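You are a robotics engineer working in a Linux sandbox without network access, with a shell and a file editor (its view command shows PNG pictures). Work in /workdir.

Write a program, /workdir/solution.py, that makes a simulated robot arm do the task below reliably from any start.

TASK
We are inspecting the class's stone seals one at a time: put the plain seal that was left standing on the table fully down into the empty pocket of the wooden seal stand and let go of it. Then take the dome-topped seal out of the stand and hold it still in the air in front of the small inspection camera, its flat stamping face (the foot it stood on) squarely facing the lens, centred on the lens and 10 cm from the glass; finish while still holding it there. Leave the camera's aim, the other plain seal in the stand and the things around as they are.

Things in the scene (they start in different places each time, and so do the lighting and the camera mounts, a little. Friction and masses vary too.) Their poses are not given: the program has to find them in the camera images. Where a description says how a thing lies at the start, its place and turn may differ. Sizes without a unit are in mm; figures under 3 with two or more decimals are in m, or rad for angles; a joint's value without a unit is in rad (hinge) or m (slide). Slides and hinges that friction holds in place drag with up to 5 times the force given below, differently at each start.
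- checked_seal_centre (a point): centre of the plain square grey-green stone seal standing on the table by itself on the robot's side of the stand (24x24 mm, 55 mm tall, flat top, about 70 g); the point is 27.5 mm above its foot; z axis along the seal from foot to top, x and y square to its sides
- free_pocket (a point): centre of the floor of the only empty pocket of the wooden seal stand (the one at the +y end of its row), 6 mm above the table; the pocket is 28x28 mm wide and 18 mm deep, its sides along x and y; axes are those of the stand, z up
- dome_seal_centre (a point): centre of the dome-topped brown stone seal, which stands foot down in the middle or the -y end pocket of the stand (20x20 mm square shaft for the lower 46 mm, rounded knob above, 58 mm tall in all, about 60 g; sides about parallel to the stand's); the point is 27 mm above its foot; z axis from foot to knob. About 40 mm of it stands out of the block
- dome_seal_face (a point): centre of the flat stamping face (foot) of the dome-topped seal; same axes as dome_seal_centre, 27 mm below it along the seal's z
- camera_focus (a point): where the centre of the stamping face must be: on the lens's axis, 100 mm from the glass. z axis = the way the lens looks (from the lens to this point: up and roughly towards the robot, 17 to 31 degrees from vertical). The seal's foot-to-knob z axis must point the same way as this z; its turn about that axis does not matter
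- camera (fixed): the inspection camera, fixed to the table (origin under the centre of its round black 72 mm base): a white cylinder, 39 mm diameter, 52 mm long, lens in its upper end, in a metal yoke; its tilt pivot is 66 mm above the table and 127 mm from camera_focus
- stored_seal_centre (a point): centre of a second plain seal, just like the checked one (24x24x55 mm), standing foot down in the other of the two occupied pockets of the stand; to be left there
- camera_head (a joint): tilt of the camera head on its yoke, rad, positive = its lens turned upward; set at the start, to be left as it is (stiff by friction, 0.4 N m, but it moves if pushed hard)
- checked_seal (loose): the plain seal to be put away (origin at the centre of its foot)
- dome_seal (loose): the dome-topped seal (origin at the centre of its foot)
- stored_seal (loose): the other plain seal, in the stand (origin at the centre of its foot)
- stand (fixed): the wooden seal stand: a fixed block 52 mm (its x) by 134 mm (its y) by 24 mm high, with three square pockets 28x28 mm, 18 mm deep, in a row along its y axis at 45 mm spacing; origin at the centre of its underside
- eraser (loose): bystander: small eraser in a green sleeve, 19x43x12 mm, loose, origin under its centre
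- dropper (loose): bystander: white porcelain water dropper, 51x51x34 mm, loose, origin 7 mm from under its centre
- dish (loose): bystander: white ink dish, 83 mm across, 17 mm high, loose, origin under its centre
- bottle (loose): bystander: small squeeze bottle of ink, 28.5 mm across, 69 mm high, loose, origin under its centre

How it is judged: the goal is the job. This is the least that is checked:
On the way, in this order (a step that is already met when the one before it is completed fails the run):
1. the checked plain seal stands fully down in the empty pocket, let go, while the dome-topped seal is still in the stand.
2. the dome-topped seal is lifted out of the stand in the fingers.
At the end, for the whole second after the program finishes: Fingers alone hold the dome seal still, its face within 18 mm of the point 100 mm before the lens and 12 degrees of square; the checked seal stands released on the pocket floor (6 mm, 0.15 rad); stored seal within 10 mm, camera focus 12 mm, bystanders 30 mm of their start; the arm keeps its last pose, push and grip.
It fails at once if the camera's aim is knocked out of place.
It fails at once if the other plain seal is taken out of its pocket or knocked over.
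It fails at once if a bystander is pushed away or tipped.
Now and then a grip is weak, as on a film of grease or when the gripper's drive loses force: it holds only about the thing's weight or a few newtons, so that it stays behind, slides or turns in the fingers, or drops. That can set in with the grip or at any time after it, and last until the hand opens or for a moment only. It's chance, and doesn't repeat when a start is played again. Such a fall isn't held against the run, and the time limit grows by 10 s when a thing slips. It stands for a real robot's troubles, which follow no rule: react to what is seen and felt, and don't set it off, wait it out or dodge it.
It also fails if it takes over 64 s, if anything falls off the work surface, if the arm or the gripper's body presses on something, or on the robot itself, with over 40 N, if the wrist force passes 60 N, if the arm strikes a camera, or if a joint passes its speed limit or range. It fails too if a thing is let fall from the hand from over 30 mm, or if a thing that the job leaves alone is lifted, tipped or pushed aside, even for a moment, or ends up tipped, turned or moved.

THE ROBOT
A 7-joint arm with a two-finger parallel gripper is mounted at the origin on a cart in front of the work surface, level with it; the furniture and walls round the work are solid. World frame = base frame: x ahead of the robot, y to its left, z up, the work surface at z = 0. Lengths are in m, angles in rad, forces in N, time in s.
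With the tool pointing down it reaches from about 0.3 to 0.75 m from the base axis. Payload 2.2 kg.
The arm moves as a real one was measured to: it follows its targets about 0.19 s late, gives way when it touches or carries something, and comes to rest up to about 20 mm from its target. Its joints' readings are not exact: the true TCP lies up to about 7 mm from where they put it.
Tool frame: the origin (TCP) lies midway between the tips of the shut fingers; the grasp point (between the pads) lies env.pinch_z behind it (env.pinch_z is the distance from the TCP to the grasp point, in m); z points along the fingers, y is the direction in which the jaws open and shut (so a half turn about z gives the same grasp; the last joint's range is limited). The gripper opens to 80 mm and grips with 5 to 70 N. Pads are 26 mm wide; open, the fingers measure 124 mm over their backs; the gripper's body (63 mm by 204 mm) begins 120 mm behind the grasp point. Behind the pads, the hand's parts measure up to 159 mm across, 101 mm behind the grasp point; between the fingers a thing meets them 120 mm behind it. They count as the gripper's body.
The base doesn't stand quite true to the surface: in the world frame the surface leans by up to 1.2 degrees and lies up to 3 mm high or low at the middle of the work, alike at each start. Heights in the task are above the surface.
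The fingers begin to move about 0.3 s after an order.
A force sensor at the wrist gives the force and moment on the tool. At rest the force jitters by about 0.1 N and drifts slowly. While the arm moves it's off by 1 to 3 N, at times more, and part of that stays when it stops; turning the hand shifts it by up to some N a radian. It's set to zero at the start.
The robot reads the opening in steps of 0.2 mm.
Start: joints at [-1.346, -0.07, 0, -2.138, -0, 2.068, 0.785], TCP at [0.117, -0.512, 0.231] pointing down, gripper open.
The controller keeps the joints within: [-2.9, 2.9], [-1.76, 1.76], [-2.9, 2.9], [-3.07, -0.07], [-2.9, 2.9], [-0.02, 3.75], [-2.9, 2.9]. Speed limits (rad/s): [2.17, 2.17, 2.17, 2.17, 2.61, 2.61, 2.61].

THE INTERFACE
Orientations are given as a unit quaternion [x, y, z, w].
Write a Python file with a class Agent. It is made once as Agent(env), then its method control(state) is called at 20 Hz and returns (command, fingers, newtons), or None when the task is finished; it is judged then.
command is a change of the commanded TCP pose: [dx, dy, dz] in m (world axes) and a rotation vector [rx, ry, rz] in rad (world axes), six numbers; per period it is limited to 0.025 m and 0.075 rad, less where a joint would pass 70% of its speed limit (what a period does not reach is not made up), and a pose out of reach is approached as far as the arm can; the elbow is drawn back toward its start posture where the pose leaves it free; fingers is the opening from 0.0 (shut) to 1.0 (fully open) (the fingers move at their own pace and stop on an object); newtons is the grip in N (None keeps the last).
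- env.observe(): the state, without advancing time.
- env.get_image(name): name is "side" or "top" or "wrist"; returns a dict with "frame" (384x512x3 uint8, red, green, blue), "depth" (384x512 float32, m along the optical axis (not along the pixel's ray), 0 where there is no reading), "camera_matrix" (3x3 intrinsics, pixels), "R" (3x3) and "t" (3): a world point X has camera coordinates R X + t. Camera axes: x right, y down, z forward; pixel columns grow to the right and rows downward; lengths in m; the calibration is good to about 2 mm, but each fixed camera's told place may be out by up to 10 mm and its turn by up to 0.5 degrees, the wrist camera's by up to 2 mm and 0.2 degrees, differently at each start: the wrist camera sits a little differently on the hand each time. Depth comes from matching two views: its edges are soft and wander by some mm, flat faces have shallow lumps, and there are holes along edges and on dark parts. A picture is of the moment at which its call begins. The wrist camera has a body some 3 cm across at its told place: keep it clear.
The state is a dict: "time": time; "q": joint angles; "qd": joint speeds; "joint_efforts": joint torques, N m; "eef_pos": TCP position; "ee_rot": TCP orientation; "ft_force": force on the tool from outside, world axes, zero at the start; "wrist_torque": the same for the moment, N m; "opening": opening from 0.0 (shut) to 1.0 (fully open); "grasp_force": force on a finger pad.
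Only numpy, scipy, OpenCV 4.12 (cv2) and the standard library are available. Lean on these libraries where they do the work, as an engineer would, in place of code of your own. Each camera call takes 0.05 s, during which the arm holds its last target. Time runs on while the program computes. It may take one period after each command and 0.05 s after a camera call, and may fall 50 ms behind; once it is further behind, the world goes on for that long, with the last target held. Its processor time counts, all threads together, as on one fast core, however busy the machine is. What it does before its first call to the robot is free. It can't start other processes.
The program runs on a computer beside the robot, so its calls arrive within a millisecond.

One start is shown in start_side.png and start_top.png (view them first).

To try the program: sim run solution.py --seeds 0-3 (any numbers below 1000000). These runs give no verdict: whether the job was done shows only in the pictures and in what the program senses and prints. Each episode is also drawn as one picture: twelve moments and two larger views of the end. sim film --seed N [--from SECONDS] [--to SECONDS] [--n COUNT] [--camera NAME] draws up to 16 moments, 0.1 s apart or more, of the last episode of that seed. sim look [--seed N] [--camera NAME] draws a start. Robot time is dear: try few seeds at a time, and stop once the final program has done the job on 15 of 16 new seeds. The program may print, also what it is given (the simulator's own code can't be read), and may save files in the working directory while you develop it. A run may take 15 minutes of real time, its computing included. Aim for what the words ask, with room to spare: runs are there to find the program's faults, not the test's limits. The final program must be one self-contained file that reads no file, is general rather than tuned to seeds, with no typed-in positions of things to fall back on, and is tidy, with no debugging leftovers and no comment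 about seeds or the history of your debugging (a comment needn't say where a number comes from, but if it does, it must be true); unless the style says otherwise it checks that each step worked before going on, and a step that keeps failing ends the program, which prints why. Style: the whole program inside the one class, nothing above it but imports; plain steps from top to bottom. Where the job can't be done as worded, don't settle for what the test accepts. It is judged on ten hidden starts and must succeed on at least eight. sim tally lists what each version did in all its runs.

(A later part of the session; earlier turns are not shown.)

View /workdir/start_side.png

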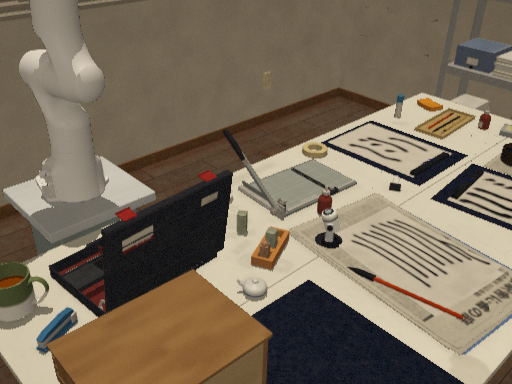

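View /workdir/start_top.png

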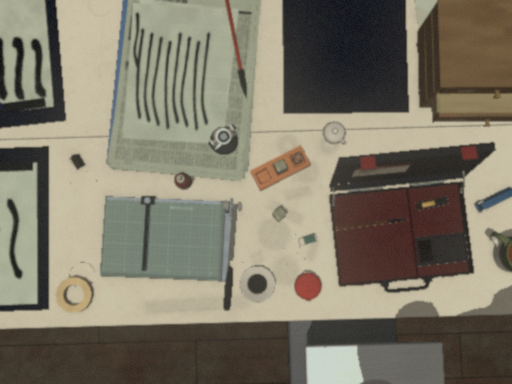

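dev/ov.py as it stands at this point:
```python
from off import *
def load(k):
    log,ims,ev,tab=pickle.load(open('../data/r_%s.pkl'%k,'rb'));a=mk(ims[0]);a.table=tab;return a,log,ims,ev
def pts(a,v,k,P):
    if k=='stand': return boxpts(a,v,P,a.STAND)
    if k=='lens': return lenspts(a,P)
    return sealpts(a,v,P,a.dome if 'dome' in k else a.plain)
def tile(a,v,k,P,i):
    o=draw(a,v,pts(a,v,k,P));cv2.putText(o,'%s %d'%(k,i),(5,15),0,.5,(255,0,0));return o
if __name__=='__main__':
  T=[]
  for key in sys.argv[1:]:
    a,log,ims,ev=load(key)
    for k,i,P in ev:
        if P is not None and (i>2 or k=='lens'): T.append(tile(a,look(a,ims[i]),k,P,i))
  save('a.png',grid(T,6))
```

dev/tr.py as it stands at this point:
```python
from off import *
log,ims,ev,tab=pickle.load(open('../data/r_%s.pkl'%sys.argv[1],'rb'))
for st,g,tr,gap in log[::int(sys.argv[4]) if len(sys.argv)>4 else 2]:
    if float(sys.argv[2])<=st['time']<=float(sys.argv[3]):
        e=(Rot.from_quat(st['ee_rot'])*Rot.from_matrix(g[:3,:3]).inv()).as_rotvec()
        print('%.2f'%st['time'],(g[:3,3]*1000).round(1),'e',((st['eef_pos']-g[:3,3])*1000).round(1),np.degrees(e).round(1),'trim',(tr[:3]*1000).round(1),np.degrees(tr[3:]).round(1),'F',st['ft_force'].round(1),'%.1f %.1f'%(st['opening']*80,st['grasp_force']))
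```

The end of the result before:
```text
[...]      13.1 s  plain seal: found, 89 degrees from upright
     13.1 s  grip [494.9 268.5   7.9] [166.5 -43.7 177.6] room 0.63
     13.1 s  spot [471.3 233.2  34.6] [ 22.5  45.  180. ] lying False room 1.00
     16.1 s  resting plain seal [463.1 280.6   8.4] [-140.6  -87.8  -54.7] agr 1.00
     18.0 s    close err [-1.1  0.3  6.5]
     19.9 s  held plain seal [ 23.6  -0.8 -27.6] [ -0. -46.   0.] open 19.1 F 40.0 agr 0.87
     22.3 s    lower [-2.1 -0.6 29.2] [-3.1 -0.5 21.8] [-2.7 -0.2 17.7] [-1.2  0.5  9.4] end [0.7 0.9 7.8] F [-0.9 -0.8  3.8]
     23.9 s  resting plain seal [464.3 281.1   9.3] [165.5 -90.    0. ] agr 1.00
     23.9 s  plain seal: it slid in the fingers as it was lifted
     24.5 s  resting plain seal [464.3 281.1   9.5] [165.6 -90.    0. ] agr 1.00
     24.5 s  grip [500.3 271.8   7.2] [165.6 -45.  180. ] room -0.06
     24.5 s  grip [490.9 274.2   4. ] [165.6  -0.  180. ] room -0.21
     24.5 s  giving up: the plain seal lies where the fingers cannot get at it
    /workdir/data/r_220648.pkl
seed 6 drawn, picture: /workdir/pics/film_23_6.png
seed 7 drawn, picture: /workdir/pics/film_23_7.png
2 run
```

```bash
cd /workdir/dev; cat > fo.py <<'E'
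from ov import *
T=[]
for key in sys.argv[1:]:
    a,log,ims,ev=load(key)
    n=[j for j,e in enumerate(ev) if 'fallen' in e[0]][0];k,i,P=ev[n];v=look(a,ims[i])
    T.append(cv2.resize(np.ascontiguousarray(v.colour[...,::-1]),(533,400))[:,66:466])
    E=[e for e in ev[n:] if e[2] is not None][:4]
    T+=[tile(a,look(a,ims[i]),k,P,i) for k,i,P in E]+[T[0]*0]*(4-len(E))
save('a.png',grid(T,5))
E
python3 fo.py 249925 248438 217607 220648; python3 tr.py 249925 9.5 13.7 2
```

View /workdir/pics/a.png

```text
9.57 [380.9 187.3  66.9] e [ 2.1 -0.6 -5.1] [-0.1 -0.4  0.3] trim [ 0.2 -0.   0.1] [-0. -0. -0.] F [ 1.5 -0.   0.5] 21.9 40.0
9.72 [383.5 188.2  66.9] e [-0.6 -1.5 -4. ] [-0.1 -0.4 -0.3] trim [-0.6  0.2  0.8] [ 0.   0.  -0.1] F [ 1.6  0.2 -0.6] 21.9 40.0
9.82 [391.8 191.1  67. ] e [-9.  -4.5 -4.2] [-0.1 -0.4 -2.4] trim [-0.7  0.3  0.9] [ 0.   0.1 -0.1] F [ 1.8 -0.3 -0.7] 21.9 40.0
9.93 [404.9 195.9  67.2] e [-21.9  -8.8  -4. ] [-0.1 -0.5 -5.5] trim [-0.5  0.2  0.6] [ 0.  0. -0.] F [ 1.4 -0.5 -0.9] 21.9 40.0
10.03 [422.1 202.   67.5] e [-35.8 -13.   -1.9] [-0.  -0.6 -8.5] trim [-0.3  0.1  0.4] [ 0.  0. -0.] F [-0.6 -1.  -0.8] 21.9 40.0
10.12 [442.3 209.3  67.8] e [-46.5 -16.1   1.7] [  0.2  -0.9 -10.8] trim [-0.2  0.1  0.2] [ 0.  0. -0.] F [ 0.2  0.9 -0.1] 21.9 40.0
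10.22 [464.3 217.1  68.2] e [-52.2 -18.    5.1] [  0.5  -1.1 -12.4] trim [-0.1  0.   0.2] [ 0.  0. -0.] F [1.3 2.7 1.2] 21.9 40.0
10.32 [486.6 225.1  68.5] e [-53.7 -18.2   7. ] [  0.7  -1.1 -13.4] trim [-0.1  0.   0.1] [ 0.  0. -0.] F [ 0.5  0.1 -2.6] 21.9 40.0
10.43 [507.8 232.7  68.9] e [-52.8 -16.9   6.6] [  0.9  -1.  -13.7] trim [-0.   0.   0.1] [ 0.  0. -0.] F [ 0.8  1.  -1.8] 21.9 40.0
10.53 [526.7 239.5  69.2] e [-49.9 -14.6   4.6] [  0.9  -0.8 -13. ] trim [-0.  0.  0.] [ 0.  0. -0.] F [-0.   0.6 -3.1] 21.9 40.0
10.62 [542.  245.   69.4] e [-43.9 -12.4   2.4] [  0.8  -0.6 -11.6] trim [-0.  0.  0.] [ 0.  0. -0.] F [ 0.2 -0.7 -1.3] 21.9 40.0
10.72 [552.8 248.8  69.6] e [-34.3 -10.4   1. ] [ 0.7 -0.6 -9.5] trim [-0.  0.  0.] [ 0.  0. -0.] F [ 0.6 -0.4 -2.7] 21.9 40.0
10.82 [558.3 250.8  69.7] e [-21.8  -7.7   0.4] [ 0.6 -0.5 -6.9] trim [-0.  0.  0.] [ 0.  0. -0.] F [ 2.5 -0.1 -2.2] 21.9 40.0
10.93 [558.8 251.   69.7] e [-8.8 -3.6 -0.2] [ 0.6 -0.5 -4. ] trim [-0.  0.  0.] [ 0.  0. -0.] F [ 2.4  0.5 -1.5] 21.9 40.0
11.03 [558.8 251.   69.7] e [-1.2  0.4 -1.3] [ 0.7 -0.4 -2.2] trim [-0.  0.  0.] [ 0.  0. -0.] F [2.3 1.6 0.4] 21.9 40.0
11.12 [558.9 251.7  68.7] e [ 0.9  1.9 -1.7] [ 0.7 -0.3 -1.3] trim [-0.2 -0.8  0.6] [-0.1  0.1  0.2] F [ 1.5  1.1 -0. ] 21.9 40.0
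11.28 [559.1 253.1  66.7] e [ 0.1  0.4 -0.4] [ 0.7 -0.2 -0.8] trim [-0.4 -1.7  1.4] [-0.2  0.1  0.3] F [ 1.   0.9 -0.4] 21.9 40.0
11.38 [559.3 254.4  64.7] e [-0.3 -1.1  1.6] [ 0.7 -0.2 -0.6] trim [-0.5 -2.4  2. ] [-0.3  0.1  0.4] F [ 0.7  1.  -0.4] 21.9 40.0
11.47 [559.4 255.1  62.6] e [-0.4 -2.   3.5] [ 0.6 -0.2 -0.6] trim [-0.5 -2.5  2.3] [-0.4  0.1  0.5] F [ 1.4  1.  -0.5] 21.9 40.0
11.57 [559.4 255.1  60.6] e [-0.5 -2.1  5.3] [ 0.6 -0.2 -0.5] trim [-0.4 -2.2  2.1] [-0.5  0.2  0.6] F [ 1.1  0.8 -0.6] 21.9 40.0
11.68 [559.4 255.1  58.6] e [-1.2 -1.8  6.1] [ 0.5 -0.1 -0.4] trim [-0.  -1.5  1.6] [-0.6  0.2  0.6] F [ 2.1  0.7 -0.6] 21.9 40.0
11.78 [559.3 255.1  56.6] e [-2.6 -0.8  5.7] [ 0.4  0.1 -0.3] trim [ 0.8 -1.1  1.1] [-0.6  0.2  0.7] F [ 1.8  0.8 -0.9] 21.9 40.0
11.88 [559.3 255.1  54.6] e [-3.7  0.6  4.8] [ 0.3  0.3 -0.1] trim [ 1.8 -1.2  0.8] [-0.7  0.1  0.7] F [0.4 0.3 0. ] 21.9 40.0
11.97 [559.3 255.1  52.6] e [-3.5  1.1  4.2] [ 0.3  0.5 -0. ] trim [ 2.9 -1.5  0.8] [-0.7  0.1  0.7] F [ 2.1  1.  -0.4] 21.9 40.0
12.07 [559.2 255.1  50.6] e [-2.3  0.2  4.1] [ 0.2  0.5 -0.1] trim [ 3.8 -1.7  0.7] [-0.8 -0.   0.7] F [ 1.6  0.9 -0.6] 21.9 40.0
12.18 [559.2 255.   48.6] e [-1.2 -1.5  4.2] [ 0.1  0.6 -0.2] trim [ 4.3 -1.3  0.7] [-0.8 -0.1  0.8] F [ 1.3  1.1 -0.4] 21.9 40.0
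12.28 [559.2 255.   46.6] e [-1.1 -2.3  4.6] [-0.   0.7 -0.3] trim [ 4.7 -0.6  0.6] [-0.8 -0.2  0.8] F [ 1.8  1.1 -0.6] 21.9 40.0
12.38 [559.2 255.   44.6] e [-1.3 -1.1  4.9] [-0.   0.7 -0.2] trim [ 5.2 -0.   0.4] [-0.8 -0.3  0.8] F [1.9 0.4 0.5] 21.9 40.0
12.47 [559.1 255.   42.6] e [-1.3  0.5  5.4] [-0.   0.6  0. ] trim [ 5.7 -0.1  0.1] [-0.8 -0.4  0.8] F [ 0.9 -0.   2.7] 21.9 40.0
12.57 [559.1 255.   40.6] e [-0.6  1.2  6.7] [-0.   0.4  0.1] trim [ 6.  -0.5 -0.6] [-0.8 -0.5  0.8] F [ 1.3  1.1 -0.5] 21.9 40.0
12.68 [559.1 255.   38.6] e [0.1 0.8 6. ] [-0.   0.3  0. ] trim [ 6.  -0.8 -1.1] [-0.8 -0.5  0.8] F [ 1.7  1.6 -0.1] 21.9 40.0
12.78 [559.1 255.   36.6] e [ 0.8 -0.4  4.3] [-0.1  0.3 -0.1] trim [ 5.8 -0.7 -1.3] [-0.8 -0.6  0.8] F [ 1.6  0.4 -0.5] 21.9 40.0
12.88 [559.  255.   34.6] e [ 1.1 -1.   2.9] [-0.1  0.3 -0.1] trim [ 5.5 -0.4 -1.1] [-0.7 -0.6  0.8] F [ 1.7  0.7 -0.4] 21.9 40.0
12.97 [559.  255.   32.6] e [ 1.1 -0.5  2.5] [-0.1  0.3 -0.1] trim [ 5.1 -0.2 -0.7] [-0.7 -0.7  0.9] F [ 1.2  0.7 -0.2] 21.9 40.0
13.07 [559.  255.   30.6] e [0.9 0.8 3.1] [-0.1  0.3  0.1] trim [ 4.8 -0.3 -0.5] [-0.7 -0.7  0.9] F [ 1.3  1.  -0.6] 21.9 40.0
13.18 [559.  254.9  28.6] e [0.9 1.7 4.2] [-0.1  0.2  0.1] trim [ 4.5 -0.9 -0.5] [-0.7 -0.7  0.8] F [ 1.5  1.2 -0.6] 21.9 40.0
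13.28 [558.9 254.9  26.6] e [1.4 1.4 5.1] [-0.1  0.1  0.1] trim [ 4.1 -1.4 -0.7] [-0.7 -0.7  0.8] F [1.3 1.5 0. ] 21.9 40.0
13.38 [558.9 254.9  24.9] e [2.2 0.4 5.6] [-0.1  0.1  0. ] trim [ 3.4 -1.6 -1.1] [-0.7 -0.8  0.8] F [1.6 1.  1.2] 21.9 40.0
13.47 [559.  255.   30.4] e [ 2.5  0.4 -0. ] [-0.1 -0.   0. ] trim [ 3.  -1.7 -1.4] [-0.6 -0.8  0.8] F [-0.2  0.5  5.5] 21.9 40.0
13.57 [559.  255.   30.4] e [ 2.4  0.4 -0.1] [-0.1 -0.   0. ] trim [ 3.  -1.7 -1.4] [-0.6 -0.8  0.8] F [-0.4  0.1  6.7] 21.9 40.0
13.68 [559.  255.   30.4] e [ 2.5  0.4 -0. ] [-0.2 -0.   0. ] trim [ 3.  -1.7 -1.4] [-0.6 -0.8  0.8] F [-0.1  0.4  5.4] 21.9 40.0
```

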